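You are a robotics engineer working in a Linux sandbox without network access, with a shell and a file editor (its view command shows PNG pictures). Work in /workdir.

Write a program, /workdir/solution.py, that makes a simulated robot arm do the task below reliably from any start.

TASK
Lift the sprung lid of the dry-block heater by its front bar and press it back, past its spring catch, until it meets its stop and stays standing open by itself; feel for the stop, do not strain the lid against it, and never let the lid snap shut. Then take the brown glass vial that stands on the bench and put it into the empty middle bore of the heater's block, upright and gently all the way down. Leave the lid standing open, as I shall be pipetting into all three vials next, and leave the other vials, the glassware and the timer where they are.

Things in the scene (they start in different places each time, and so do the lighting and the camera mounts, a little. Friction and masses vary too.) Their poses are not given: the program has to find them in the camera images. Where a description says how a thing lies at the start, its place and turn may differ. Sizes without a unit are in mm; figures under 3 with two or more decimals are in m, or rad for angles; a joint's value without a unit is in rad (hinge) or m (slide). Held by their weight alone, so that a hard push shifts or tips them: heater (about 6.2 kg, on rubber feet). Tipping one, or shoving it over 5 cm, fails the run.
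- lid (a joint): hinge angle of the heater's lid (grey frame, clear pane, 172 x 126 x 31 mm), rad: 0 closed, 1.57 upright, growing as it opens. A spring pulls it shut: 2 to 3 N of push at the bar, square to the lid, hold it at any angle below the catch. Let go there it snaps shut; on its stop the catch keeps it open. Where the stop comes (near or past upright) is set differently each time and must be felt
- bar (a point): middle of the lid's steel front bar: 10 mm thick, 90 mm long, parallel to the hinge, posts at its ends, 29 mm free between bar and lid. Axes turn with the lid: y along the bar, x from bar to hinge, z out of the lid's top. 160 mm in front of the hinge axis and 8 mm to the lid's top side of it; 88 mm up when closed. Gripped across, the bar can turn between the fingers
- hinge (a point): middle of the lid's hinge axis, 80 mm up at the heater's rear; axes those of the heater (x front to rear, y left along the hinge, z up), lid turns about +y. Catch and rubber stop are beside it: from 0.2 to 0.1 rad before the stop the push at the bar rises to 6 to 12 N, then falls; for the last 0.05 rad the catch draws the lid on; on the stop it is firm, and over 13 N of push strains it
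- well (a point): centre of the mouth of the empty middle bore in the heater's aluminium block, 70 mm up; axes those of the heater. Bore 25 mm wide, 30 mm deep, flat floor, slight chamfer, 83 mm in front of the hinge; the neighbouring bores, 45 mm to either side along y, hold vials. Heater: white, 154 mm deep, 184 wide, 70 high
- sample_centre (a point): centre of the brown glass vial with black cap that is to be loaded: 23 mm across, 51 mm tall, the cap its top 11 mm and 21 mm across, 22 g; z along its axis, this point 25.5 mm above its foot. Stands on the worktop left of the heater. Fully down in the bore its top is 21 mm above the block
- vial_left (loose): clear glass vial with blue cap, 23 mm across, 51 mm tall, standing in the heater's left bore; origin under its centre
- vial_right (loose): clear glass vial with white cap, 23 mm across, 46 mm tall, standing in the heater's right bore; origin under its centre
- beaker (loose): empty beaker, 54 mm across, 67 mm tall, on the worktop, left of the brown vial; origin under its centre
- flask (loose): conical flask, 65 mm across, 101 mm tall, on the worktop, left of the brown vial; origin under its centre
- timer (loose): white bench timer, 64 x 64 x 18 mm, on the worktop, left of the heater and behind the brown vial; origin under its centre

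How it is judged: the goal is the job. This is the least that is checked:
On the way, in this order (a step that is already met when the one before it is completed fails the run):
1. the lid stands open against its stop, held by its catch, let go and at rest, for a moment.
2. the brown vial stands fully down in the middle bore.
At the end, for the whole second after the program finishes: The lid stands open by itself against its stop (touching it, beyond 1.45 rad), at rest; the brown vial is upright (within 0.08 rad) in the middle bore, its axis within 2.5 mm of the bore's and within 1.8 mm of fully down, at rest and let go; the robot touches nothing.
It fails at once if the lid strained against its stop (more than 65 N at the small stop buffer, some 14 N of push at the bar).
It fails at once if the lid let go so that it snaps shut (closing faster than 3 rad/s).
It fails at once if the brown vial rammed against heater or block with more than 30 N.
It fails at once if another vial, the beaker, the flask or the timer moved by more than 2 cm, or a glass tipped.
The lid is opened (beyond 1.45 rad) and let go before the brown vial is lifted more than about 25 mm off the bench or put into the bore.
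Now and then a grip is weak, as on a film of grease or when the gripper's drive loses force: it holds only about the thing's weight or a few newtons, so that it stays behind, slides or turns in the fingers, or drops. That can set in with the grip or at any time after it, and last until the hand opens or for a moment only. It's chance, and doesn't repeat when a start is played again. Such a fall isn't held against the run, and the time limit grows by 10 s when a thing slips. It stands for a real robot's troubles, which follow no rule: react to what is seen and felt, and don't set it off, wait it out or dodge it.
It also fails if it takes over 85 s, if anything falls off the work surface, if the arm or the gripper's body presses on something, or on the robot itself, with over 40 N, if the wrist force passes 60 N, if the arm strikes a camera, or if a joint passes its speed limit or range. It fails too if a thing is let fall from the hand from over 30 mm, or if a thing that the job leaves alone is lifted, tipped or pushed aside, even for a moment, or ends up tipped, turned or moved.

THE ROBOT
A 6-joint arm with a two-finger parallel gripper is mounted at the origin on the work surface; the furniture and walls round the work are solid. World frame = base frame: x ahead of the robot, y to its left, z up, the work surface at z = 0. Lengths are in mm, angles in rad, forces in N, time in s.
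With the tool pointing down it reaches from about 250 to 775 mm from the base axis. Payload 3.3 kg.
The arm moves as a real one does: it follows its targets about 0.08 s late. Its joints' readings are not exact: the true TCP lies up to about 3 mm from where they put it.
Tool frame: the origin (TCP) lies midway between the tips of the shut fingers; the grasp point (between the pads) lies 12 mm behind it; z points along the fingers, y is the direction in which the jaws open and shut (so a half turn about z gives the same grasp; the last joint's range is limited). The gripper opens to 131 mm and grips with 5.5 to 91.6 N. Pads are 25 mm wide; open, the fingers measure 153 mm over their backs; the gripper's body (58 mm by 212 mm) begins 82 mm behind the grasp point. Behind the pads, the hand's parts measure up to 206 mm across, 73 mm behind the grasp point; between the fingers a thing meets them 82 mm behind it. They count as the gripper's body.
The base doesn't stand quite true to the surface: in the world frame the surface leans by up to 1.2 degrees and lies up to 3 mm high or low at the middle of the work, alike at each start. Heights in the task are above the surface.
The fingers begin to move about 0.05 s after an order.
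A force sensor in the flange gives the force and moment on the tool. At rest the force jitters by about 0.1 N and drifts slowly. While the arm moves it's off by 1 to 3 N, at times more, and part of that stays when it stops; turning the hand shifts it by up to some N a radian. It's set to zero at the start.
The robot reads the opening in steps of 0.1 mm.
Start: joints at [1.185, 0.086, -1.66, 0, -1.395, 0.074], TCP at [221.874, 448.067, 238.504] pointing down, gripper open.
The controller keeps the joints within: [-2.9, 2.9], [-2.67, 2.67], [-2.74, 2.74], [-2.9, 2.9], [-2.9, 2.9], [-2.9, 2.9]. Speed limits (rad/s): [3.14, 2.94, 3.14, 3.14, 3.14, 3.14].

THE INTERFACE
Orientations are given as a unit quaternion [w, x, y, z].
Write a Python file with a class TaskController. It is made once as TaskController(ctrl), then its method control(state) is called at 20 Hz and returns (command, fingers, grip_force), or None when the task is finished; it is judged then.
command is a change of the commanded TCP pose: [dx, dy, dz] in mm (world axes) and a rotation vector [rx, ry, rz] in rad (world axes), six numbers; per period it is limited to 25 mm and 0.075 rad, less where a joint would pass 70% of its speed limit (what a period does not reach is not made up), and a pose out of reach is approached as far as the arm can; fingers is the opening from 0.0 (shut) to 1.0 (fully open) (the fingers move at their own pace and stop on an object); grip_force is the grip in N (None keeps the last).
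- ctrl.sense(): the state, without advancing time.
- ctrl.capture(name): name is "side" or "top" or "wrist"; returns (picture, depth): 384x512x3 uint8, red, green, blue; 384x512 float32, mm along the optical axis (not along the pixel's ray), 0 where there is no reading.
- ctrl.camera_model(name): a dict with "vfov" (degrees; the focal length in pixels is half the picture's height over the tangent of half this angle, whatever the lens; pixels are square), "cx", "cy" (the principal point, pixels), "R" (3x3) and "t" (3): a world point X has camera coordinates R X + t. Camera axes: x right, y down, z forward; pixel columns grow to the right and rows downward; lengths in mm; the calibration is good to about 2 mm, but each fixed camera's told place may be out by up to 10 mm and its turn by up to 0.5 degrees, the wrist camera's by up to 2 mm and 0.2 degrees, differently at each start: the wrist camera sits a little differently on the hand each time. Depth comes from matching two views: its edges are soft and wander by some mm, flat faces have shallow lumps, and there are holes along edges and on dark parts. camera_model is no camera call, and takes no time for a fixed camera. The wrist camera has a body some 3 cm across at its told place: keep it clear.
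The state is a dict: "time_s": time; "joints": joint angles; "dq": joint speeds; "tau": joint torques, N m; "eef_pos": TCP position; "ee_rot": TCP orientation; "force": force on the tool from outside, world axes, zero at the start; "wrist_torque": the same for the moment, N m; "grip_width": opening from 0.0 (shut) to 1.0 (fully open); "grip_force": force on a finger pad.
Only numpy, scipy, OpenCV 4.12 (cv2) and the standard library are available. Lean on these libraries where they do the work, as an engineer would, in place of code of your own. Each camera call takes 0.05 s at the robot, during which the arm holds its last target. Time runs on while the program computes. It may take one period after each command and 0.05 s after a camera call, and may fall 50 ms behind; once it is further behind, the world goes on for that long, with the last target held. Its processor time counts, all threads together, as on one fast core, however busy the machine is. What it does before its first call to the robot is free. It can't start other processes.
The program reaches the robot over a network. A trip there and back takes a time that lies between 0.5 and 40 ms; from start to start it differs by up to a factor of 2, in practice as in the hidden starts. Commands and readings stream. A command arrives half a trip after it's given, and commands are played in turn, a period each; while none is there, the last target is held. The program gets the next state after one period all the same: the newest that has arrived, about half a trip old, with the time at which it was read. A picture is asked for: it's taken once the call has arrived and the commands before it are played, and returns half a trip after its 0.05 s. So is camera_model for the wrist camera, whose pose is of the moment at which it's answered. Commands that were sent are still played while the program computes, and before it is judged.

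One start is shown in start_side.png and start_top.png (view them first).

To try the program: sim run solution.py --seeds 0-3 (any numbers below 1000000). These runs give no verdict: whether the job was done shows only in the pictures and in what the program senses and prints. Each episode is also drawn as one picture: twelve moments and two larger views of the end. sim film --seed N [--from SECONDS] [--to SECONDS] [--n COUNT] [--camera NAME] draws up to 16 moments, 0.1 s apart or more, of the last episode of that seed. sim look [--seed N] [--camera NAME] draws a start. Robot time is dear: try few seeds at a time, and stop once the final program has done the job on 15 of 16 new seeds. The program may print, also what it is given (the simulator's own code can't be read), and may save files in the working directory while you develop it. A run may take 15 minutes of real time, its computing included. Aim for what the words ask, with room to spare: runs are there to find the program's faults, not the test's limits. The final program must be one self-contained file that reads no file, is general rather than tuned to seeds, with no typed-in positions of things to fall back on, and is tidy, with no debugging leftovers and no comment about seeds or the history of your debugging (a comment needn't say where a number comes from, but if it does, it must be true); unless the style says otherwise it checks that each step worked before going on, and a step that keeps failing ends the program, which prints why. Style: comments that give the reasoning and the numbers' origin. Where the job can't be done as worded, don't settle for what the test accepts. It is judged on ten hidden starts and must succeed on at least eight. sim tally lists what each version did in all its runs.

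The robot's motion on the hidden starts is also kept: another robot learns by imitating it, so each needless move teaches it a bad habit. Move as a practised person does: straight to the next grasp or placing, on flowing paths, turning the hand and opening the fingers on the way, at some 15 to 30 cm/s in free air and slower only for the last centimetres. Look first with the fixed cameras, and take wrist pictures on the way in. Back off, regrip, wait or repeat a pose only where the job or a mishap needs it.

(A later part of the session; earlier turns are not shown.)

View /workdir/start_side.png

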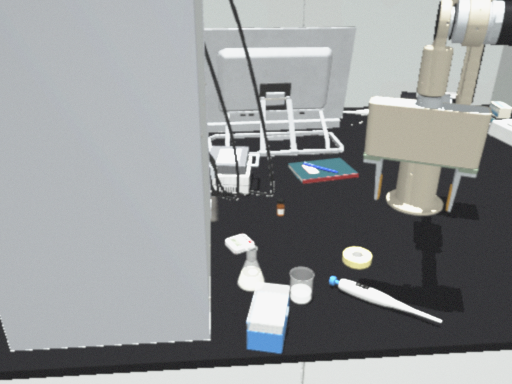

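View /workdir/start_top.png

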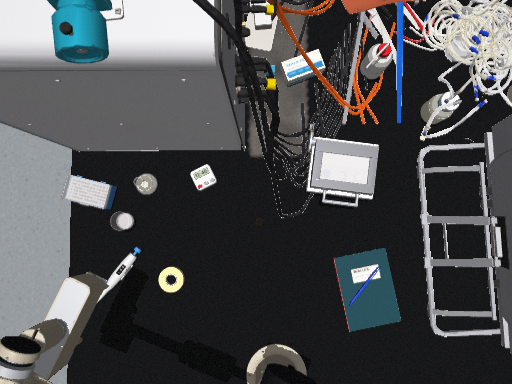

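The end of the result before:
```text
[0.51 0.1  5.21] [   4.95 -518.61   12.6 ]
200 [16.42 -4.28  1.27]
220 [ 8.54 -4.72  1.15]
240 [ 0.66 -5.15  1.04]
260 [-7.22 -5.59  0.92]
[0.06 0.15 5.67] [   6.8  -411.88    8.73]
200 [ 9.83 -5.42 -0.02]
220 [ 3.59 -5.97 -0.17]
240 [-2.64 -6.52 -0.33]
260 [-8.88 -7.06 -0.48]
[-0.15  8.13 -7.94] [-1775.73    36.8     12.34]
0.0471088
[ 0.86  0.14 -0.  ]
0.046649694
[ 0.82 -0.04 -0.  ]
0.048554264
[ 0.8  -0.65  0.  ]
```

```bash
cd /workdir; cp solution.py old2.py; python3 - <<'E'
s=open('solution.py').read()

# ---- constants
s=s.replace('''NEAREST, FARTHEST = 250.0, 775.0
''','''NEAREST, FARTHEST = 250.0, 775.0
FINGER_SIDE = 10.4          # tool x of the fingers' sides, the mean of six camera mountings
SENSOR_DEPTH = 223.0        # force sensor behind the TCP, from moment over force at the bar
''')
s=s.replace('''# Only the top 21 mm of a seated vial show, so it is held by its cap, with the fingertips 3 mm
# clear of the wider glass.''','''# Only the top 21 mm of a seated vial show, so it is held by its cap, with the fingertips just
# clear of the wider glass.''').replace("HOLD_HEIGHT = 43.0\nVIAL_TILT = 0.3\n",'''HOLD_HEIGHT = 42.0
VIAL_TILT = 0.3
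LYING_TILT = 0.45           # over the cap of a fallen vial; little enough to reach from any side

# Grips. The bar has to turn between the pads, so it is held lightly.
BAR_GRIP, VIAL_GRIP, HARD_GRIP = 10.0, 25.0, 70.0
BAR_CAGE = 12.0             # an opening that leaves the 10 mm bar loose but unable to escape
''')
s=s.replace('''class Failed(Exception):
    """The job cannot go on."""


class Mishap(Exception):
    """A step did not work, but can be tried again."""
''','''class Mishap(Exception):
    """A step did not work. It is tried again; the job ends if it keeps failing."""
''')

# ---- vision tail
a=s.index("def disc_centre("); b=s.index("# ---------------------------------------------------------------- the robot")
s=s[:a]+'''def disc_centre(points, start, reach):
    """The middle and the size of the vial-wide cluster of points within `reach` of `start`."""
    centre = start
    for radius in (reach, 20, 15, 14, 14):
        members = points[np.linalg.norm(points[:, :2] - centre[:2], axis=1) < radius]
        if len(members) < 20:
            return None, 0
        centre = np.median(members, axis=0) if radius == reach else members.mean(axis=0)
    return centre, len(members)


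def find_cap(view, support, height, guess, reach):
    """The middle of a cap's top `height` above the support, or None. The black cap hardly
    shows against the bench in colour, but in depth it is a level disc."""
    points = view.points[view.valid & (np.abs(support.height(view.points) - height) < 2.5)]
    centre, count = disc_centre(points, guess, reach)
    if centre is None:
        return None
    area = count * (np.linalg.norm(centre - view.eye) / view.focal) ** 2
    return centre if 0.4 < area / (np.pi * CAP_RADIUS ** 2) < 1.4 else None


def find_lying_vial(view, support, guess):
    """The foot's centre and the azimuth from foot to cap of a vial on its side, or None."""
    height = support.height(view.points)
    raised = view.valid & (height > VIAL_RADIUS + 1) & (height < 2 * VIAL_RADIUS + 4)
    raised &= np.linalg.norm(view.points[..., :2] - guess[:2], axis=2) < 65
    glass = raised & brown(view)
    if glass.sum() < 20:
        return None
    # Glass and label make one patch, 40 by 23 mm; the cap is at the end where more stands up.
    body = (glass | raised & (view.picture.max(axis=2) > 130)).astype(np.uint8)
    _, labels = cv2.connectedComponents(cv2.morphologyEx(body, cv2.MORPH_CLOSE, np.ones((5, 5))))
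    points = view.points[raised & (labels == np.bincount(labels[glass]).argmax())]
    centre, size, degrees = cv2.minAreaRect(points[:, :2].astype(np.float32))
    if not (30 < max(size) < 56 and 14 < min(size) < 30):
        return None
    centre, azimuth = np.r_[centre, 0], np.radians(degrees + 90 * (size[0] < size[1]))
    points = view.points[raised] - centre
    along = points[np.abs(points @ heading(azimuth + np.pi / 2)) < 6] @ heading(azimuth)
    along = along[np.abs(along) < 36]
    first, last = np.percentile(along, [1, 99])
    dark = (view.points[raised & (body == 0)] - centre)
    dark = dark[(np.abs(dark @ heading(azimuth + np.pi / 2)) < 6) & (np.abs(dark @ heading(azimuth)) < 33)]
    if len(dark) < 10:
        return None
    if np.median(dark @ heading(azimuth)) < 0:
        azimuth, first = azimuth + np.pi, -last
    return support.below(centre + first * heading(azimuth)) + VIAL_RADIUS * support.up, azimuth


def ring_samples(view, rings):
    """Log brightness, which makes an edge count the same in sun and in shadow, at world points."""
    shade = np.log(cv2.cvtColor(view.picture, cv2.COLOR_RGB2GRAY).astype(np.float32) + 10)
    return [cv2.remap(shade, view.project(ring).astype(np.float32), None, cv2.INTER_LINEAR) for ring in rings]


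def circle(heater):
    angles = np.linspace(0, 2 * np.pi, 64, endpoint=False)
    return np.c_[np.cos(angles), np.sin(angles)] @ heater.axes[:2]


def find_block(view, heater):
    points = view.cloud(2)
    local = heater.local(points)
    block = Plane(points[(np.abs(local[:, 0] - WELL[0]) < 50) & (np.abs(local[:, 1]) < 85)],
                  heater.world(WELL)[2], (8, 4, 2, 1.5))
    if block.up @ heater.up < np.cos(0.04) or abs(block.height(heater.world(WELL))) > 6:
        raise Mishap("the wrist camera does not see the heater's block")
    return block


def find_well(view, heater):
    """The centre of the empty bore's mouth and the block's normal."""
    block = find_block(view, heater)
    height = block.height(view.points)
    deep = view.valid & (height < -8) & (height > -BORE_DEPTH - 5)
    rays = view.points[deep] - view.eye         # back along the line of sight, to the mouth
    mouth = view.points[deep] - rays * (height[deep] / (rays @ block.up))[:, None]
    centre, _ = disc_centre(mouth, heater.world(WELL), 24)
    if centre is None:
        raise Mishap("the wrist camera does not see the empty bore")
    # Depth edges wander by a millimetre, which is all the play there is. The chamfer's outer
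    # edge (radius 13.7 mm in the pictures) is sharp: a step with plain metal outside it.
    steps = np.linspace(-2.5, 2.5, 21)
    centres = centre + np.stack(np.meshgrid(steps, steps), axis=-1).reshape(-1, 2) @ heater.axes[:2]
    inside, outside, beyond = ring_samples(view, [centres[:, None] + r * circle(heater) for r in (13.2, 14.3, 15.4)])
    score = (np.minimum(np.abs(inside - outside), 0.08) - np.minimum(np.abs(outside - beyond), 0.08)).mean(axis=1)
    if score.max() > 0.01:
        centre = centres[score > 0.9 * score.max()].mean(axis=0)
    return centre, block.up


def find_held_cap(view, tcp, heater):
    """The top of the cap in the hand, whose jaws close along the heater's y. The pads centre
    it that way; its height comes from depth and its place along the pads from its outline."""
    expected = tcp + (VIAL_HEIGHT - HOLD_HEIGHT) * heater.up
    local = (view.points[view.valid & (view.picture.max(axis=2) < 140)] - expected) @ heater.axes.T
    local = local[(np.abs(local[:, 0]) < 20) & (np.abs(local[:, 1]) < 7) & (np.abs(local[:, 2]) < 12)]
    if len(local) < 100:
        raise Mishap("the wrist camera does not see the cap between the fingers")
    level = np.median(local[:, 2])
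    along = np.percentile(local[np.abs(local[:, 2] - level) < 2.5, 0], [4, 96]).mean()
    centres = expected + level * heater.up + np.outer(along + np.linspace(-2.5, 2.5, 21), heater.x)
    outward = circle(heater)
    outward = outward[np.abs(outward @ heater.y) < 0.6]          # the arcs that no finger hides
    inside, outside = ring_samples(view, [centres[:, None] + (CAP_RADIUS + d) * outward for d in (-0.8, 0.4)])
    score = np.clip(outside - inside, 0, 0.5).mean(axis=1)
    return centres[score >= 0.95 * score.max()].mean(axis=0)


def crowding(points, pose, margin):
    """How many of the points lie within `margin` of the gripper's body, wrist or camera."""
    x, y, z = rotation(pose[3:]).inv().apply(points - pose[:3]).T
    body = (np.abs(x) < 29 + margin) & (np.abs(y) < 106 + margin) & (z < margin - 85)
    wrist = (np.hypot(x - 20, y) < 65 + margin) & (z < margin - 170)
    return np.sum((body | wrist) & (z > -350))


'''+s[b:]

# ---- robot
s=s.replace('''        self.camera_place = tool.inv().apply(-self.lens["R"].T @ self.lens["t"] - self.tcp)
''','''        self.camera_place = tool.inv().apply(-self.lens["R"].T @ self.lens["t"] - self.tcp)

    def calibrate_camera(self):
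        """The camera's told place is out by up to 2 mm, enough to tip the vial as the jaws close.
        The open fingers show by how much: their pads face each other across y = 0."""
        view, tcp = self.look_from_wrist()
        x, y, z = tool_rotation(self.state).inv().apply(view.cloud() - tcp).T
        fingers = (z > -32) & (z < -8) & (np.abs(np.abs(y) - self.width / 2) < 7)
        left, right = (y[fingers & (np.abs(x) < 7) & (side * y > 0)] for side in (-1, 1))
        if min(len(left), len(right)) < 50:
            raise Mishap("the wrist camera does not see the fingers")
        middle = (np.median(left) + np.median(right)) / 2
        sides = x[fingers & (x > 5) & (x < 20) & (np.abs(y - middle) > self.width / 2 + 2)]
        self.camera_place -= [np.median(sides) - FINGER_SIDE, middle, 0]
''')
s=s.replace('''    def step(self, pose):
        turn''','''    @property
    def pad_force(self):
        """The mean of the two pads' forces."""
        return self.state["grip_force"]

    def step(self, pose):
        turn''')
s=s.replace('''        self.speed = np.linalg.norm((pose - self.pose) * WEIGHT) / DT
        self.pose = np.array(pose)''','''        self.stride, self.pose = pose - self.pose, np.array(pose)''')
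s=s.replace("self.fingers, self.grip, self.speed = JAW_SPAN, 20.0, 0.0","self.fingers, self.grip, self.stride = JAW_SPAN, BAR_GRIP, np.zeros(6)")
s=s.replace("timed(np.array(points), speed, self.speed, last_speed)","timed(np.array(points), speed, np.linalg.norm(self.stride * WEIGHT) / DT, last_speed)")
a=s.index("    def brake(self"); b=s.index("    def close(self")
s=s[:a]+'''    def brake(self):
        """Come to rest, and take the arm's word for where it is if it has not kept up."""
        stride = self.stride
        for share in (0.75, 0.5, 0.25, 0, 0, 0, 0):
            yield self.step(self.pose + share * stride)
        if np.linalg.norm(self.tcp - self.pose[:3]) > 12:
            self.pose[:3] = self.tcp

    def touch_down(self, height):
        """Lower the TCP to about `height`, until what the hand holds meets something firm."""
        yield from self.move(np.r_[self.pose[:2], min(height + 8, self.pose[2]), self.pose[3:]], last_speed=15)
        yield from self.hold(0.1)
        free = self.force
        while self.pose[2] > height - 6 and (self.force - free)[2] < 2.5:
            yield self.step(shifted(self.pose, -12 * DT * UP))

    def feel(self):
        """Force and moment, averaged over a quarter of a second at rest."""
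        readings = []
        for _ in range(5):
            yield from self.hold(DT)
            readings.append(np.r_[self.force, self.state["wrist_torque"] * 1000])
        return np.mean(readings, axis=0)

'''+s[b:]
a=s.index("    def open(self"); b=s.index("    def look(self")
s=s[:a]+'''    def open(self, width, pace=JAW_SPAN):
        """Open the fingers by `pace` mm a period, and wait until they are nearly there."""
        self.fingers = self.width
        for _ in range(25):
            self.fingers = min(self.fingers + pace, width)
            if self.width > width - 3:
                break
            yield from self.hold(DT)
        self.fingers = width

'''+s[b:]

a=s.index("class TaskController:")
s=s[:a]+'''class TaskController:
    def __init__(self, ctrl):
        self.robot = Robot(ctrl)
        self.script = self.job()
        self.lid_angle = 0.0

    def control(self, state):
        robot = self.robot
        robot.state = state
        try:
            return next(self.script), robot.fingers / JAW_SPAN, robot.grip
        except StopIteration:
            self.say("done: the lid stands open and the vial is seated")
        except Mishap as reason:
            self.say(f"giving up: {reason}")
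        return None

    def say(self, text):
        print(f"{self.robot.state['time_s']:5.1f} s  {text}")

    def job(self):
        way = yield from self.persist(self.survey, self.pause, None)
        way = yield from self.persist(self.open_lid, self.recover_lid, way)
        yield from self.persist(self.load_vial, self.recover_vial, way)

    def persist(self, work, recover, way):
        """Do a piece of work that starts by sweeping along `way`. After a mishap, `recover`
        restores order and gives the way in for the next try."""
        for attempt in range(ATTEMPTS):
            try:
                if attempt:
                    yield from self.robot.brake()
                    way = yield from recover()
                return (yield from work(way))
            except Mishap as mishap:
                if attempt == ATTEMPTS - 1:
                    raise
                self.say(f"mishap: {mishap}")

    def pause(self):
        yield from self.robot.hold(0.1)

    def survey(self, _):
        """Find heater, vial and obstacles before moving; gives the way to the heater."""
        robot = self.robot
        robot.calibrate_camera()
        views = robot.look("top"), robot.look("side")
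        benches = [find_bench(view) for view in views]
        self.heater = find_heater(views[0], benches[0])
        self.vial = self.best_spot(views, benches)

        # Whatever stands on or hangs over the bench, with z as the height above it.
        clouds = [np.c_[view.cloud()[:, :2], bench.height(view.cloud())] for view, bench in zip(views, benches)]
        points = np.vstack(clouds)
        self.things = points[(points[:, 2] > 9) & (points[:, 2] < 400) & (np.hypot(*points[:, :2].T) < FARTHEST)]
        # Cables hang between heater and vial. The hand crosses in a lane in front of them.
        x, y, z = self.things.T
        hanging = np.sort(x[(z > 130) & (x > robot.tcp[0] + 130) & (y > self.heater.hinge[1]) & (y < self.vial[1] + 100)])
        self.lane = hanging[1] - 45 if len(hanging) > 1 else FARTHEST

        # Swing round the base rather than cut the chord, which would fold the elbow up.
        end = self.bar_pose(0, 180)
        middle = (robot.pose + end) / 2
        middle[:2] = unit(middle[:2]) * 380
        return [middle, end]
        yield

    def best_spot(self, views, benches):
        spots = [spot for view, bench in zip(views, benches) for spot in brown_spots(view, bench)]
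        if not spots:
            raise Mishap("no camera shows the brown vial")
        return max(spots, key=lambda spot: spot[0])[1] * [1, 1, 0]

    def crossing(self, start, end):
        """Two poses between `start` and `end` that keep to the lane."""
        poses = [start + share * (end - start) for share in (0.25, 0.75)]
        return [np.r_[min(pose[0], self.lane), pose[1:]] for pose in poses]

    # ---- the lid

    def bar_pose(self, angle, back=0.0):
        """The jaws across the bar, `back` mm short of it, with the camera on the side away from
        the cables. The hand starts leaning, so that one finger is under the bar, and rights
        itself as the lid rises, so that this finger presses it through the catch squarely."""
        heater = self.heater
        att = attitude(heater.yaw - np.pi / 2, heater.yaw, np.interp(angle, [0.4, 1.25], [0.6, 0.15]), heater.up)
        return np.r_[heater.bar(angle) + (PAD_DEPTH - back) * rotation(att).apply(UP), att]

    def open_lid(self, way):
        robot = self.robot
        free = yield from self.grip_bar(way)
        give = yield from self.lift_lid(free)
        yield from self.press_lid_home(give)

        # The lid is springy on its stop: open gradually, and check that it stays behind.
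        yield from robot.open(28.0, pace=2.5)
        yield from robot.hold(0.1)
        if robot.pad_force > 0.3:
            raise Mishap("the lid does not stay open by itself")
        heater = self.heater
        front = np.r_[heater.world([-170, 0, 180]), attitude(heater.yaw - 0.4, heater.yaw, VIAL_TILT)]
        return [self.bar_pose(self.lid_angle, 50), front]

    def grip_bar(self, way):
        """Returns the wrist's reading with the hand still free."""
        robot = self.robot
        robot.fingers, robot.grip = 28.0, VIAL_GRIP     # the rear finger then fits behind the bar
        yield from robot.move(*way, self.bar_pose(0, 120), speed=320, last_speed=100)
        view, _ = robot.look_from_wrist()
        yield from robot.move(self.bar_pose(0, 110), speed=100, last_speed=100)
        self.heater = fit_heater(view, self.heater)
        yield from robot.move(self.bar_pose(0, 60), self.bar_pose(0), speed=150)
        yield from robot.hold(DT)
        free = robot.force
        yield from robot.close(BAR_GRIP)
        if not 7 < robot.width < 14:
            raise Mishap(f"the fingers closed to {robot.width:.1f} mm, not on the bar")
        return free

    def swing(self, rate, give):
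        """One period along the bar's arc, at a rate that tends to `rate` (rad/s)."""
        self.lid_rate += np.clip(rate - self.lid_rate, -0.2, 0.1)
        self.lid_angle += self.lid_rate * DT
        radial = unit(self.heater.bar(self.lid_angle) - self.heater.hinge)
        return self.robot.step(shifted(self.bar_pose(self.lid_angle), give * radial))

    def lift_lid(self, free):
        """Lift with the bar clamped, until it rests on the lower finger without friction's help.
        Returns how far the hand has given way along the radius, to spare the hinge."""
        robot, give, self.lid_rate = self.robot, 0.0, 0.0
        while self.lid_angle < 0.55:
            if robot.width < 6 or robot.width > 18:
                raise Mishap("the bar slipped in the fingers")
            if robot.pad_force < BAR_GRIP / 2:
                robot.grip = HARD_GRIP
            pull = (robot.force - free) @ unit(self.heater.bar(self.lid_angle) - self.heater.hinge)
            give = np.clip(give + 0.04 * (pull - np.clip(pull, -3, 3)), -2.5, 2.5)
            yield self.swing(0.9, give)
        return give

    def press_lid_home(self, give):
        """Push through the catch with the bar loose between the pads. One pad then bears the
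        whole push and reads it without the wrist sensor's drift: some 2 N for the spring,
        6 to 12 N on the catch, nothing once the catch draws the lid on, then the stop."""
        robot, heater = self.robot, self.heater
        robot.fingers = BAR_CAGE
        peak, slack = 0.0, 0
        while slack == 0 or peak < 4:
            push = 2 * robot.pad_force if robot.width > BAR_CAGE - 1 else 2.0
            if robot.width > BAR_CAGE - 1:
                robot.grip = HARD_GRIP                  # now only holds the fingers in place
            if self.lid_angle > 1.2:                    # a stop past 1.45 has its catch past 1.25
                peak = max(peak, push)
            slack = slack + 1 if push < max(0.4, 0.2 * peak) else 0
            if slack > 5 or robot.width > BAR_CAGE + 6:
                raise Mishap("the bar slipped in the fingers")
            if push > 15 or self.lid_angle > 2.3:
                raise Mishap("the lid does not pass its catch")
            yield self.swing(np.interp(self.lid_angle, [0.95, 1.25], [0.9, 0.28]), give)

        # The stop is about 0.1 rad on. Friction in the catch takes up to 2 N on the way and the
        # stop rises by 0.85 N/mm, so 4 N is surely the stop; the arm's lag adds about 1.5 N.
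        # The wrist tells a push from the drawn lid's pull on the other finger.
        tangent = unit(np.cross(heater.y, heater.bar(self.lid_angle) - heater.hinge))
        passed, free = self.lid_angle, robot.force
        while True:
            push = 2 * robot.pad_force
            if push < 0.3:
                free = robot.force
            if (free - robot.force) @ tangent < 0.5:
                push = 0.0
            if push > 4:
                break
            if self.lid_angle > passed + 0.25 or robot.width > BAR_CAGE + 6:
                raise Mishap("the lid's stop cannot be felt")
            yield self.swing(0.1 if push < 2 else 0.05, give)
        self.say(f"lid on its stop at {self.lid_angle:.2f} rad, after a catch of {peak:.0f} N")

    def recover_lid(self):
        """Hand the lid back down if it still rests on a finger, and start afresh."""
        robot = self.robot
        if self.lid_angle > 0 and robot.width > 6 and robot.pad_force > 0.2:
            robot.fingers, robot.grip, self.lid_rate = BAR_CAGE, HARD_GRIP, 0.0
            while self.lid_angle > 0:
                if self.lid_angle < 0.5 and robot.fingers > 0:
                    robot.fingers, robot.grip = 0.0, 2 * BAR_GRIP
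                yield self.swing(-min(0.7, 0.1 + 3 * self.lid_angle), 0.0)
            yield from robot.hold(0.2)
        yield from robot.open(28.0)
        away = shifted(robot.pose, -50 * rotation(robot.pose[3:]).apply(UP))
        self.lid_angle = 0.0
        return [away, self.bar_pose(0, 150)]

    # ---- the vial

    def load_vial(self, way):
        if way is None:                                 # it fell into the bore and is seated
            return
        yield from self.grip_vial(way)
        yield from self.carry_vial()
        yield from self.seat_vial()

        robot, heater = self.robot, self.heater
        yield from robot.open(31.0)                     # leaves 7 mm to the neighbouring caps
        above = shifted(robot.pose, 30 * UP)
        yield from robot.move(above, shifted(above, 35 * UP - 30 * heater.x), speed=180)
        if not self.is_seated(robot.look_from_wrist()[0]):
            raise Mishap("the vial is not down in the bore")

    def is_seated(self, view):
        block, well = find_block(view, self.heater), self.heater.world(WELL)
        cap = find_cap(view, block, VIAL_HEIGHT - BORE_DEPTH, well, 22)
        return cap is not None and abs(block.height(cap) - VIAL_HEIGHT + BORE_DEPTH) < 1.5

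    def on_heater(self, point, margin=0.0):
        """Whether the point is over the housing: 154 by 184 mm, its front 140 mm before the hinge."""
        x, y, _ = self.heater.local(point)
        return abs(x + 63) < 77 + margin and abs(y) < 92 + margin

    def support(self, view, point):
        return find_block(view, self.heater) if self.on_heater(point) else find_bench(view)

    def viewpoint(self):
        """Where the wrist camera has the vial in plain view, 45 mm ahead of the fingers. The hand
        is turned as it will be at the heater, unless its body would come near something."""
        near = self.things[np.linalg.norm(self.things[:, :2] - self.vial[:2], axis=1) < 200]
        floor = self.heater.world(WELL)[2] if self.on_heater(self.vial) else 0.0

        def cost(spin):
            pose = np.r_[self.vial[:2], floor + HOLD_HEIGHT, attitude(spin, spin, VIAL_TILT)]
            return crowding(near, pose, 20) + 40 * abs(spin - self.heater.yaw)

        spin = self.heater.yaw if floor else min(np.r_[self.heater.yaw, np.linspace(-0.4, 0.4, 9)], key=cost)
        return np.r_[self.vial[:2] - 45 * heading(spin)[:2], floor + 140, attitude(spin, spin, VIAL_TILT)]

    def grasp_pose(self, view, guess, reach):
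        support = self.support(view, guess)
        cap = find_cap(view, support, VIAL_HEIGHT, guess, reach)
        if cap is None:
            raise Mishap("the wrist camera does not see the vial standing there")
        spin = self.robot.pose[3]
        # The arm comes to rest 0.7 mm short of a target that it comes down to.
        return np.r_[cap - (VIAL_HEIGHT - HOLD_HEIGHT + 0.7) * support.up, attitude(spin, spin, VIAL_TILT, support.up)]

    def grip_vial(self, way):
        robot, over = self.robot, self.viewpoint()
        start, high = ([robot.pose] + way)[-1], shifted(over, 40 * UP)
        if np.linalg.norm(start[:2] - over[:2]) > 120:
            way = way + self.crossing(start, high) + [high]
        yield from robot.move(*way, over, last_speed=60)
        robot.fingers, robot.grip = 42.0, VIAL_GRIP
        view, _ = robot.look_from_wrist()
        yield from robot.move(shifted(over, -6 * UP), speed=60, last_speed=60)
        grasp = self.grasp_pose(view, self.vial, 40)
        first = grasp

        # A finger that arrives early tips the vial, and the grip would keep it tipped, so a
        # second picture from close by centres the jaws.
        yield from robot.move(shifted(grasp, 50 * UP), shifted(grasp, 14 * UP), speed=170, last_speed=25)
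        yield from robot.move(shifted(grasp, 11 * UP), speed=25, last_speed=25)
        view, _ = robot.look_from_wrist()
        yield from robot.move(shifted(grasp, 10 * UP), speed=25, last_speed=25)
        grasp = self.grasp_pose(view, grasp[:3], 20)
        print("second look", grasp - first)
        self.vial = grasp[:3] * [1, 1, 0]
        yield from robot.move(grasp, speed=60)
        yield from robot.hold(0.1)
        yield from robot.close(VIAL_GRIP)
        print("width", robot.width, robot.tcp - grasp[:3])
        self.grasp = grasp
        self.check_hold()

    def check_hold(self):
        robot = self.robot
        if not 17 < robot.width < 26:
            raise Mishap("the vial is not between the fingers")
        if robot.pad_force < VIAL_GRIP / 2:
            robot.grip = HARD_GRIP
            # Over the heater the bore is the nearest place to put it.
            if not self.on_heater(robot.tcp, 60):
                raise Mishap("the grip on the vial is weak")

    def carry_vial(self):
        """Bring the vial to the mouth of the bore, coming in from the front. On the way in, one
        picture shows both bore and held cap, so camera and joint errors cancel."""
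        robot, heater = self.robot, self.heater
        hover = np.r_[heater.world(WELL + [-42, 0, HOLD_HEIGHT + 28]), attitude(heater.yaw, heater.yaw, VIAL_TILT, heater.up)]
        lifted, front = shifted(robot.pose, 70 * UP), shifted(hover, -60 * heater.x + 15 * UP)
        way = [lifted] if self.on_heater(robot.tcp) else [lifted, *self.crossing(lifted, front), front]
        yield from robot.move(*way, hover, last_speed=20, check=self.check_hold)
        yield from robot.move(shifted(hover, 3 * heater.x), speed=20, last_speed=20, check=self.check_hold)
        view, tcp = robot.look_from_wrist()
        yield from robot.move(shifted(hover, 4 * heater.x), speed=20, last_speed=20, check=self.check_hold)
        well, self.up = find_well(view, heater)
        yield from robot.move(shifted(hover, 5 * heater.x), speed=20, last_speed=20, check=self.check_hold)
        self.foot = find_held_cap(view, tcp, heater) - VIAL_HEIGHT * self.up - tcp
        print("well", heater.local(well) - WELL, "hang", heater.axes @ self.foot)
        self.mouth = np.r_[well - self.foot, hover[3:]]
        yield from robot.move(shifted(self.mouth, 24 * self.up), shifted(self.mouth, 6 * self.up),
                              speed=80, last_speed=14, check=self.check_hold)

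    def seat_vial(self):
        """Lower the vial to the bore's floor. If it lands on the rim, the wrist's moment tells
        which side of its foot has touched, and it is moved the other way."""
        robot, up = self.robot, self.up
        for _ in range(5):
            depth = yield from self.lower_vial()
            if depth > BORE_DEPTH - 3:
                self.say(f"vial seated, {depth:.1f} mm down")
                return
            yield from robot.hold(0.15)
            pressed = yield from robot.feel()
            yield from robot.move(shifted(robot.pose, 7 * up), speed=60)
            yield from robot.hold(0.25)
            force, moment = np.split(pressed - (yield from robot.feel()), 2)
            arm = SENSOR_DEPTH * tool_rotation(robot.state).apply(UP) + self.foot
            touch = np.cross(up, moment - np.cross(arm, force))
            self.say(f"the vial touched {depth:.1f} mm down; moving it over {touch / force[2]}")
            self.mouth = shifted(self.mouth, -1.5 * unit(touch))
            yield from robot.move(np.r_[self.mouth[:3] + (robot.pose - self.mouth)[:3] @ up * up, self.mouth[3:]])
        raise Mishap("the vial does not go into the bore")

    def lower_vial(self):
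        """Go down, slowly at the mouth and at the floor and yielding to the bore's wall, until
        something resists. Returns the depth reached."""
        robot, up = self.robot, self.up
        height, free, give = (robot.pose - self.mouth)[:3] @ up, robot.force, np.zeros(3)
        while height > -BORE_DEPTH - 4:                 # any lower and the fingers near the block
            depth = (self.mouth[:3] - robot.tcp) @ up
            if depth < -2.5:
                free = (free + robot.force) / 2         # the sensor's zero, just before contact
            if depth < 8:
                self.check_hold()                       # further in, the bore guides a slipping vial
            force = robot.force - free
            # The chamfer needs a few newtons to steer the vial; the floor needs none.
            if force @ up > (3 if depth > BORE_DEPTH - 3 else 6):
                break
            side = force - (force @ up) * up
            give += 0.04 * (side - np.clip(side, -1.5, 1.5))
            height -= DT * np.interp(-height, [5, 9, 21, 28], [14, 40, 40, 10])
            yield robot.step(shifted(self.mouth, height * up + give))
        return depth

    # ---- mishaps with the vial

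    def recover_vial(self):
        """Put the vial down if it is still in the hand, find it, and stand it up if it lies."""
        robot, heater = self.robot, self.heater
        if robot.fingers == 0 and robot.width > 17:
            yield from self.put_vial_down()
        dropped_here = robot.fingers == 0
        yield from robot.open(31.0 if self.on_heater(robot.tcp) else 42.0)
        if dropped_here and np.linalg.norm(robot.tcp[:2] - self.vial[:2]) > 60:
            self.vial = robot.tcp * [1, 1, 0]

        clear = shifted(robot.pose, -45 * rotation(robot.pose[3:]).apply(UP))
        yield from robot.move(clear, self.viewpoint())
        for _ in range(5):
            yield from robot.hold(0.2)
            view, _ = robot.look_from_wrist()
            if self.on_heater(self.vial) and self.is_seated(view):
                return None
            support = self.support(view, self.vial)
            cap = find_cap(view, support, VIAL_HEIGHT, self.vial, 40)
            if cap is not None:
                self.vial = cap * [1, 1, 0]
                return []
            lying = find_lying_vial(view, support, self.vial)
            if lying is not None:
                yield from robot.hold(0.3)
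                again = find_lying_vial(robot.look_from_wrist()[0], support, lying[0])
                if again is not None and np.linalg.norm(again[0] - lying[0]) < 2:
                    return (yield from self.stand_vial_up(*again))
                self.vial = (again or lying)[0] * [1, 1, 0]     # still rolling: follow it
            else:
                views = view, robot.look("side"), robot.look("top")
                self.vial = self.best_spot(views, [find_bench(view) for view in views])
            over = self.viewpoint()
            high = np.r_[robot.pose[:2], max(robot.pose[2], over[2]), robot.pose[3:]]
            yield from robot.move(high, *self.crossing(high, np.r_[over[:2], high[2], over[3:]]), over)
        raise Mishap("the vial cannot be found at rest")

    def put_vial_down(self):
        """Stand the vial on the bench below the hand if there is room, else where it came from."""
        robot, place = self.robot, self.grasp
        below = np.r_[robot.pose[:2], place[2], robot.pose[3:]]
        crowded = np.sum(np.linalg.norm(self.things[:, :2] - below[:2], axis=1) < 45) > 40
        if np.linalg.norm(below[:2] - place[:2]) > 20:
            if crowded or self.on_heater(below[:3], 50) or self.on_heater(place[:3]):
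                clear = np.r_[robot.pose[:2], max(robot.pose[2], self.heater.hinge[2] + 70), robot.pose[3:]]
                above = np.r_[place[:2], clear[2], place[3:]]
                yield from robot.move(clear, *self.crossing(clear, above), above, speed=200)
            else:
                place = below
        else:
            place = below
        yield from robot.touch_down(place[2])
        self.vial = place[:3] * [1, 1, 0]

    def stand_vial_up(self, foot, azimuth):
        """Take the lying vial across its body with the hand leaning over the cap, swing the hand
        through a quarter turn, and stand the vial on a free part of the bench."""
        robot, hold = self.robot, 27.0
        final_tilt = np.pi / 2 - LYING_TILT

        def standing_pose(radius, bearing, flip):
            # Pointing across the line from the base keeps the elbow and wrist in their range.
            toward = bearing + 0.8
            return np.r_[radius * heading(bearing) + hold * UP, attitude(toward - flip, toward, final_tilt)]

        def clutter(place):
            pose = standing_pose(*place, 0)
            return crowding(self.things, pose, 15) + np.sum(np.linalg.norm(self.things - pose[:3], axis=1) < 70)

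        # Of the two ways round that the jaws fit, take the one nearer the middle of the last joint.
        bearing = np.arctan2(foot[1], foot[0])
        azimuth = bearing + (azimuth - bearing + np.pi / 2) % (2 * np.pi) - np.pi / 2
        flip = np.pi * (azimuth - bearing > np.pi / 2)
        att = attitude(azimuth - flip, azimuth, -LYING_TILT)
        grasp = np.r_[foot + hold * heading(azimuth) - 3.5 * UP, att]   # the pads' low corner clears the bench
        back = -rotation(att).apply(UP)
        robot.fingers, robot.grip = 42.0, VIAL_GRIP
        yield from robot.move(shifted(grasp, 110 * UP), shifted(grasp, 50 * UP), grasp, speed=200)
        yield from robot.hold(0.1)
        yield from robot.close(VIAL_GRIP)

        def check():
            if not 17 < robot.width < 26:
                raise Mishap("the vial is not between the fingers")

        place = standing_pose(*min([(r, b) for r in (370, 410) for b in np.linspace(0.2, 0.7, 6)], key=clutter), flip)
        lifted = shifted(grasp, 130 * UP)
        upright = np.r_[place[:2], lifted[2], place[3:]]
        yield from robot.move(lifted, np.r_[(lifted + 3 * upright)[:3] / 4, (3 * lifted + upright)[3:] / 4], upright,
                              shifted(place, 30 * UP), speed=220, last_speed=60, check=check)
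        yield from robot.touch_down(place[2])
        yield from robot.open(45.0, pace=4.0)
        self.vial = place[:3] * [1, 1, 0]
        self.say("stood the fallen vial up")
        clear = shifted(robot.pose, -45 * rotation(place[3:]).apply(UP))
        return [clear, shifted(clear, 110 * UP)]
'''
open('solution.py','w').write(s)
E
sh dev.sh 1; python3 show.py '' 4.3 12 2| grep lid| cut -c1-140; python3 show.py '' 12 40 | grep -E "seat_vial"| cut -c1-160
```

```text
seed 1: ran (23.73 s)
  peaks (forces smoothed over 0.04 s; joint_speed as a share of its limit): {'wrist_N': 12.36, 'joint_speed': 0.44}
  printed:
     10.1 s  lid on its stop at 2.00 rad, after a catch of 9 N
    second look [ 1.18144140e+00 -2.52217849e-01  8.92075510e-03  0.00000000e+00
     -2.45884537e-04  5.64223942e-04]
    width 20.63564567769477 [-0.10760265  0.04179586 -0.11185774]
    well [-2.1596172  -3.20124363  0.11364873] hang [  0.35171855  -0.22685971 -41.09712565]
     21.2 s  vial seated, 30.0 mm down
     22.4 s  done: the lid stands open and the vial is seated
    saved r68457_22197
seed 1 drawn, picture: /workdir/pics/film_13_1.png
1 run
4.37 persist/open_lid/grip_bar/move [ 447.3 -104.7   85.2] [ 5.6 -0.1 -3.1] [-5.3  3.8 -1.4] w27.9 g0.0 
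4.47 persist/open_lid/grip_bar/move [ 450.8 -104.8   83.1] [ 2.8 -0.  -2.1] [-5.5  4.1 -2.2] w27.9 g0.0 
4.57 persist/open_lid/grip_bar/hold [ 452.8 -104.8   82.1] [ 1.1 -0.  -1.6] [-5.3  4.2 -2.1] w27.9 g0.0 
4.67 persist/open_lid/grip_bar/close/hold [ 453.8 -104.8   81.4] [ 0.2 -0.1 -1. ] [-5.6  3.8 -2.1] w27.9 g0.0 
4.77 persist/open_lid/grip_bar/close/hold [ 453.9 -104.7   81.2] [ 0.  -0.2 -0.7] [-5.8  4.5 -2. ] w20.1 g0.0 
4.87 persist/open_lid/grip_bar/close/hold [ 453.7 -104.6   80.9] [ 0.2 -0.2 -0.4] [-18.4   2.   -2.3] w9.7 g10.0 
4.97 persist/open_lid/lift_lid [ 453.7 -104.6   80.8] [-0.4 -0.3  2.1] [-17.9   2.   -1.4] w9.7 g10.0 
5.07 persist/open_lid/lift_lid [ 453.7 -104.6   80.8] [-0.5 -0.3  7.8] [-15.8   1.7  -2.2] w9.7 g10.0 
5.17 persist/open_lid/lift_lid [ 453.5 -104.8   83.4] [ 1.  -0.1 14. ] [ 1.8  6.5 -5.9] w9.7 g10.0 
5.27 persist/open_lid/lift_lid [ 454.  -104.7   91.1] [ 2.9 -0.2 18.1] [-1.4  5.7 -6.3] w9.7 g10.0 
5.37 persist/open_lid/lift_lid [ 455.3 -104.5  101.2] [ 5.4 -0.4 22. ] [-5.3  4.4 -5.4] w9.7 g10.0 
5.47 persist/open_lid/lift_lid [ 457.8 -104.3  113.7] [ 8.1 -0.5 23. ] [-9.2  4.6 -4.5] w9.7 g10.0 
5.57 persist/open_lid/lift_lid [ 461.8 -104.   127.4] [10.  -0.7 22.4] [-12.9   5.4  -1.1] w9.7 g10.0 
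5.67 persist/open_lid/lift_lid [ 466.5 -103.7  140.5] [11.9 -1.  21.6] [-10.9   2.3  -6.1] w9.7 g10.0 
5.77 persist/open_lid/press_lid_home [ 474.1 -103.7  156.6] [12.5 -0.9 16.9] [-3.3 10.  -6.9] w9.7 g10.0 
5.87 persist/open_lid/press_lid_home [ 482.7 -103.4  170. ] [13.  -1.1 14.2] [-7.   5.9 -3.1] w10.3 g1.1 
5.97 persist/open_lid/press_lid_home [ 491.5 -103.5  181. ] [14.2 -0.9 13. ] [-10.5   6.7  -2.4] w11.8 g1.5 
6.07 persist/open_lid/press_lid_home [ 500.8 -103.2  191.1] [15.7 -1.1 11.7] [-9.1  5.9  0.6] w12.0 g1.7 
6.17 persist/open_lid/press_lid_home [ 511.4 -103.1  200.6] [16.8 -1.  10. ] [-8.9  6.  -0.4] w12.1 g1.5 
6.27 persist/open_lid/press_lid_home [ 522.7 -103.   209.1] [16.  -1.   7.4] [-9.4  6.6  0.9] w12.1 g1.5 
6.37 persist/open_lid/press_lid_home [ 534.6 -103.   216.2] [12.9 -0.9  4.3] [-8.9  5.8 -0.1] w12.1 g1.4 
6.47 persist/open_lid/press_lid_home [ 544.8 -103.1  221. ] [ 9.9 -0.8  2.3] [-8.1  4.9  0.5] w12.1 g1.4 
6.57 persist/open_lid/press_lid_home [ 552.8 -103.   224.2] [ 7.9 -0.8  1.2] [-8.6  5.5  1.6] w12.1 g1.4 
6.67 persist/open_lid/press_lid_home [ 559.3 -102.9  226.6] [ 6.2 -0.8  0.2] [-8.6  4.5  2.3] w12.1 g1.3 
6.77 persist/open_lid/press_lid_home [ 564.7 -102.8  228.4] [ 5.2 -0.9 -0.4] [-8.1  4.7  1.9] w12.1 g1.3 
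6.87 persist/open_lid/press_lid_home [ 569.4 -103.   229.3] [ 4.8 -0.6 -0.3] [-6.9  5.3  1.2] w12.1 g1.2 
6.97 persist/open_lid/press_lid_home [ 572.5 -103.1  229.8] [ 6.2 -0.5  0.2] [-8.3  5.1  1.9] w12.1 g1.2 
7.07 persist/open_lid/press_lid_home [ 576.5 -103.1  230.7] [ 6.7 -0.5  0. ] [-7.6  4.5  1.1] w12.1 g1.1 
7.17 persist/open_lid/press_lid_home [ 581.1 -103.2  231.5] [ 6.6 -0.3 -0.1] [-8.1  5.4  0.8] w12.1 g1.1 
7.27 persist/open_lid/press_lid_home [ 585.6 -103.3  231.9] [ 6.6 -0.1  0. ] [-7.7  3.9  1.1] w12.1 g1.1 
7.37 persist/open_lid/press_lid_home [ 590.  -103.3  232.3] [ 6.6 -0.   0.1] [-8.1  4.   1.8] w12.1 g1.0 
7.47 persist/open_lid/press_lid_home [ 594.5 -103.3  232.7] [ 6.6 -0.  -0. ] [-7.4  3.9  1.8] w12.1 g1.0 
7.57 persist/open_lid/press_lid_home [ 599.  -103.2  233. ] [ 6.6 -0.  -0.2] [-8.  4.  1.] w12.1 g1.0 
7.67 persist/open_lid/press_lid_home [ 603.6 -103.1  233.2] [ 6.6 -0.1 -0.4] [-7.4  3.2  1.1] w12.1 g1.0 
7.77 persist/open_lid/press_lid_home [ 608.1 -103.1  233.3] [ 6.6 -0.1 -0.6] [-7.3  3.6  1.9] w12.1 g0.9 
7.87 persist/open_lid/press_lid_home [ 612.6 -103.   233.2] [ 6.6 -0.1 -0.7] [-7.6  4.1  0.9] w12.1 g0.9 
7.97 persist/open_lid/press_lid_home [ 617.1 -102.9  233.1] [ 6.6 -0.1 -0.9] [-6.5  4.1  1.3] w12.1 g0.9 
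8.07 persist/open_lid/press_lid_home [ 621.6 -102.9  232.8] [ 6.6 -0.1 -1.1] [-7.9  5.2  1. ] w12.1 g0.9 
8.17 persist/open_lid/press_lid_home [ 626.1 -102.8  232.4] [ 6.6 -0.1 -1.3] [-6.8  4.   0.9] w12.1 g0.8 
8.27 persist/open_lid/press_lid_home [ 630.6 -102.7  231.8] [ 6.6 -0.1 -1.5] [-7.7  4.1  0.7] w12.1 g0.8 
8.37 persist/open_lid/press_lid_home [ 635.1 -102.7  231.1] [ 6.5 -0.1 -1.6] [-7.7  4.1  1.5] w12.1 g0.8 
8.47 persist/open_lid/press_lid_home [ 639.6 -102.6  230.4] [ 6.5 -0.1 -1.8] [-7.   4.2  0.7] w12.1 g0.8 
8.57 persist/open_lid/press_lid_home [ 644.  -102.6  229.5] [ 6.5 -0.1 -2. ] [-7.2  4.2  0.6] w12.0 g0.8 
8.67 persist/open_lid/press_lid_home [ 648.3 -102.5  228.4] [ 6.5 -0.1 -2.2] [-8.2  4.3  1.3] w12.1 g1.1 
8.77 persist/open_lid/press_lid_home [ 652.3 -102.6  227.3] [ 6.8 -0.  -2.4] [-10.    4.2   3.7] w12.1 g2.2 
8.87 persist/open_lid/press_lid_home [ 656.2 -102.6  226.2] [ 7.2  0.1 -2.8] [-13.6   3.9   6.1] w12.1 g3.3 
8.97 persist/open_lid/press_lid_home [ 660.2 -102.6  225. ] [ 7.4  0.2 -3.1] [-15.4   4.    7.2] w12.1 g4.3 
9.07 persist/open_lid/press_lid_home [ 664.7 -102.4  223.2] [ 7.2 -0.  -3.1] [-2.6  4.4 -0.6] w12.1 g0.1 
9.17 persist/open_lid/press_lid_home [ 669.1 -102.2  221.3] [ 4.2 -0.2 -1.8] [-2.4  3.4 -1.2] w12.1 g1.4 
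9.27 persist/open_lid/press_lid_home [ 672.5 -102.2  219.7] [ 1.5 -0.2 -0.5] [-2.5  4.7 -0.1] w12.1 g1.2 
9.37 persist/open_lid/press_lid_home [ 673.6 -102.2  219.2] [ 1.2 -0.2 -0.4] [-2.8  4.1 -0.7] w12.1 g1.1 
9.47 persist/open_lid/press_lid_home [ 674.  -102.2  219.2] [ 2.3 -0.2 -1. ] [-3.7  4.4 -1.6] w12.1 g0.7 
9.57 persist/open_lid/press_lid_home [ 675.  -102.2  219. ] [ 2.8 -0.1 -1.5] [-4.7  4.2 -0.3] w12.0 g0.2 
9.67 persist/open_lid/press_lid_home [ 676.6 -102.2  218.5] [ 2.6 -0.1 -1.7] [-4.9  4.  -0.3] w12.0 g0.0 
9.77 persist/open_lid/press_lid_home [ 678.2 -102.2  217.6] [ 2.5 -0.1 -1.5] [-5.9  4.1  0.4] w12.0 g0.1 
9.87 persist/open_lid/press_lid_home [ 679.7 -102.2  216.8] [ 2.5 -0.1 -1.5] [-7.1  3.6  1.2] w12.0 g0.8 
9.97 persist/open_lid/press_lid_home [ 681.1 -102.2  216.2] [ 1.8 -0.1 -1.2] [-9.1  3.6  1.6] w12.1 g1.6 
10.07 persist/open_lid/open/hold [ 682.2 -102.2  215.7] [ 1.  -0.1 -0.9] [-9.6  3.8  3.2] w12.1 g2.1 
10.17 persist/open_lid/open/hold [ 682.8 -102.2  215.3] [ 0.4 -0.1 -0.5] [-9.2  3.8  3.3] w12.7 g1.9 
10.27 persist/open_lid/open/hold [ 683.4 -102.1  215.2] [-0.2 -0.2 -0.4] [-6.7  3.8  1.1] w16.9 g0.9 
10.37 persist/open_lid/open/hold [ 683.8 -102.   215.2] [-0.6 -0.2 -0.4] [-5.1  3.9 -0.3] w21.8 g0.0 
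10.47 persist/open_lid/hold [ 683.9 -102.   215.3] [-0.7 -0.3 -0.5] [-5.1  3.9 -0.4] w26.4 g0.0 
19.27 persist/load_vial/seat_vial/lower_vial [ 524.  -107.6  124.4] [-2.5  0.5 -5.2] [-3.  -0.4 -0.6] w20.6 g25.0 
19.32 persist/load_vial/seat_vial/lower_vial [ 523.6 -107.6  123.3] [-2.1  0.5 -4.8] [-3.7 -0.6 -0.6] w20.6 g25.0 
19.38 persist/load_vial/seat_vial/lower_vial [ 523.1 -107.5  122.2] [-1.6  0.5 -4.4] [-3.7 -0.5 -0.7] w20.6 g25.0 
19.43 persist/load_vial/seat_vial/lower_vial [ 522.7 -107.5  121.1] [-1.2  0.4 -4. ] [-3.4 -0.3 -0.5] w20.6 g25.0 
19.48 persist/load_vial/seat_vial/lower_vial [ 522.5 -107.5  120.2] [-0.9  0.4 -3.8] [-3.8 -0.4 -0.7] w20.6 g25.0 
19.52 persist/load_vial/seat_vial/lower_vial [ 522.3 -107.5  119.3] [-0.8  0.4 -3.6] [-3.8 -0.9 -0.8] w20.6 g25.0 
19.57 persist/load_vial/seat_vial/lower_vial [ 522.2 -107.4  118.4] [-0.7  0.3 -3.4] [-3.6 -0.2 -0.6] w20.6 g25.0 
19.62 persist/load_vial/seat_vial/lower_vial [ 522.1 -107.2  117.5] [-0.5  0.1 -3.2] [-4.1 -0.4 -0.4] w20.6 g25.0 
19.68 persist/load_vial/seat_vial/lower_vial [ 522.  -107.1  116.6] [-0.4  0.  -3. ] [-4.6 -0.4 -0.1] w20.6 g25.0 
19.73 persist/load_vial/seat_vial/lower_vial [ 521.9 -107.   115.8] [-0.4 -0.  -2.9] [-4.2 -0.1 -0.6] w20.6 g25.0 
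19.77 persist/load_vial/seat_vial/lower_vial [ 521.9 -107.   115. ] [-0.3 -0.1 -2.8] [-3.5 -0.9 -0.9] w20.6 g25.0 
19.82 persist/load_vial/seat_vial/lower_vial [ 521.8 -106.9  114.2] [-0.3 -0.1 -2.7] [-3.5 -0.6 -0.5] w20.6 g25.0 
19.88 persist/load_vial/seat_vial/lower_vial [ 521.8 -106.9  113.5] [-0.2 -0.2 -2.7] [-3.5 -0.3 -0.7] w20.6 g25.0 
19.93 persist/load_vial/seat_vial/lower_vial [ 521.7 -106.9  112.7] [-0.2 -0.2 -2.6] [-3.8 -0.4 -1.1] w20.6 g25.0 
19.98 persist/load_vial/seat_vial/lower_vial [ 521.7 -106.9  112. ] [-0.2 -0.2 -2.6] [-4.1 -0.4 -0.5] w20.6 g25.0 
20.02 persist/load_vial/seat_vial/lower_vial [ 521.7 -106.8  111.3] [-0.2 -0.2 -2.6] [-4.  -0.1 -0.9] w20.6 g25.0 
20.07 persist/load_vial/seat_vial/lower_vial [ 521.7 -106.8  110.6] [-0.2 -0.3 -2.6] [-4.3 -0.4 -0.6] w20.6 g25.0 
20.12 persist/load_vial/seat_vial/lower_vial [ 521.7 -106.8  109.9] [-0.2 -0.3 -2.9] [-4.2  0.1 -0.4] w20.6 g25.0 
20.18 persist/load_vial/seat_vial/lower_vial [ 521.7 -106.8  109.2] [-0.2 -0.3 -3.6] [-4.   0.1 -0.1] w20.6 g25.0 
20.23 persist/load_vial/seat_vial/lower_vial [ 521.7 -106.8  108.4] [-0.2 -0.3 -4.6] [-3.8  0.3 -0.1] w20.6 g25.0 
20.27 persist/load_vial/seat_vial/lower_vial [ 521.8 -106.8  107.5] [-0.3 -0.3 -5.7] [-3.7  0.3 -0.4] w20.6 g25.0 
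20.32 persist/load_vial/seat_vial/lower_vial [ 521.9 -106.8  106.2] [-0.3 -0.3 -6.4] [-3.7 -0.2 -0.5] w20.6 g25.0 
20.38 persist/load_vial/seat_vial/lower_vial [ 521.9 -106.8  104.6] [-0.4 -0.3 -6.8] [-3.6 -0.4 -0.2] w20.6 g25.0 
20.43 persist/load_vial/seat_vial/lower_vial [ 521.9 -106.8  102.6] [-0.3 -0.3 -6.8] [-2.9  0.4 -1.2] w20.6 g25.0 
20.48 persist/load_vial/seat_vial/lower_vial [ 521.7 -106.8  100.3] [-0.2 -0.3 -6.6] [-3.5 -0.5 -0.9] w20.6 g25.0 
20.52 persist/load_vial/seat_vial/lower_vial [ 521.6 -106.7   98.2] [-0.1 -0.4 -6.4] [-3.6  0.1 -0.2] w20.6 g25.0 
20.57 persist/load_vial/seat_vial/lower_vial [ 521.5 -106.7   96. ] [ 0.  -0.4 -6. ] [-4.  -0.7 -0.6] w20.6 g25.0 
20.62 persist/load_vial/seat_vial/lower_vial [ 521.6 -106.7   94. ] [-0.  -0.4 -5.4] [-4.2 -1.3 -0.7] w20.6 g25.0 
20.68 persist/load_vial/seat_vial/lower_vial [ 521.6 -106.7   92.1] [-0.  -0.4 -4.5] [-3.9 -0.5 -0.2] w20.6 g25.0 
20.73 persist/load_vial/seat_vial/lower_vial [ 521.5 -106.7   90.3] [ 0.  -0.4 -3.6] [-3.9 -0.7 -0.4] w20.6 g25.0 
20.77 persist/load_vial/seat_vial/lower_vial [ 521.5 -106.7   88.8] [ 0.1 -0.4 -2.7] [-4.  -0.1 -0.6] w20.6 g25.0 
20.82 persist/load_vial/seat_vial/lower_vial [ 521.4 -106.7   87.6] [ 0.1 -0.5 -2.1] [-4.  -0.3 -0.5] w20.6 g25.0 
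20.88 persist/load_vial/seat_vial/lower_vial [ 521.5 -106.7   86.8] [ 0.  -0.4 -1.8] [-4.2 -0.8 -1.1] w20.6 g25.0 
20.93 persist/load_vial/seat_vial/lower_vial [ 521.6 -106.7   86.3] [-0.  -0.4 -1.8] [-3.8 -0.4 -0.7] w20.6 g25.0 
20.98 persist/load_vial/seat_vial/lower_vial [ 521.7 -106.7   85.8] [-0.1 -0.4 -1.8] [-3.6 -0.2 -0.6] w20.6 g25.0 
21.02 persist/load_vial/seat_vial/lower_vial [ 521.8 -106.7   85.5] [-0.2 -0.4 -2. ] [-3.6 -0.2 -0.5] w20.6 g25.0 
21.07 persist/load_vial/seat_vial/lower_vial [ 521.8 -106.8   85.1] [-0.3 -0.4 -2.1] [-4.  -0.6 -0.4] w20.6 g25.0 
21.12 persist/load_vial/seat_vial/lower_vial [ 521.8 -106.8   84.6] [-0.3 -0.4 -2.1] [-3.8 -0.2 -0.4] w20.6 g25.0 
21.18 persist/load_vial/seat_vial/lower_vial [ 521.8 -106.8   84.1] [-0.3 -0.4 -2.1] [-3.4 -0.2 -1. ] w20.6 g25.0
```

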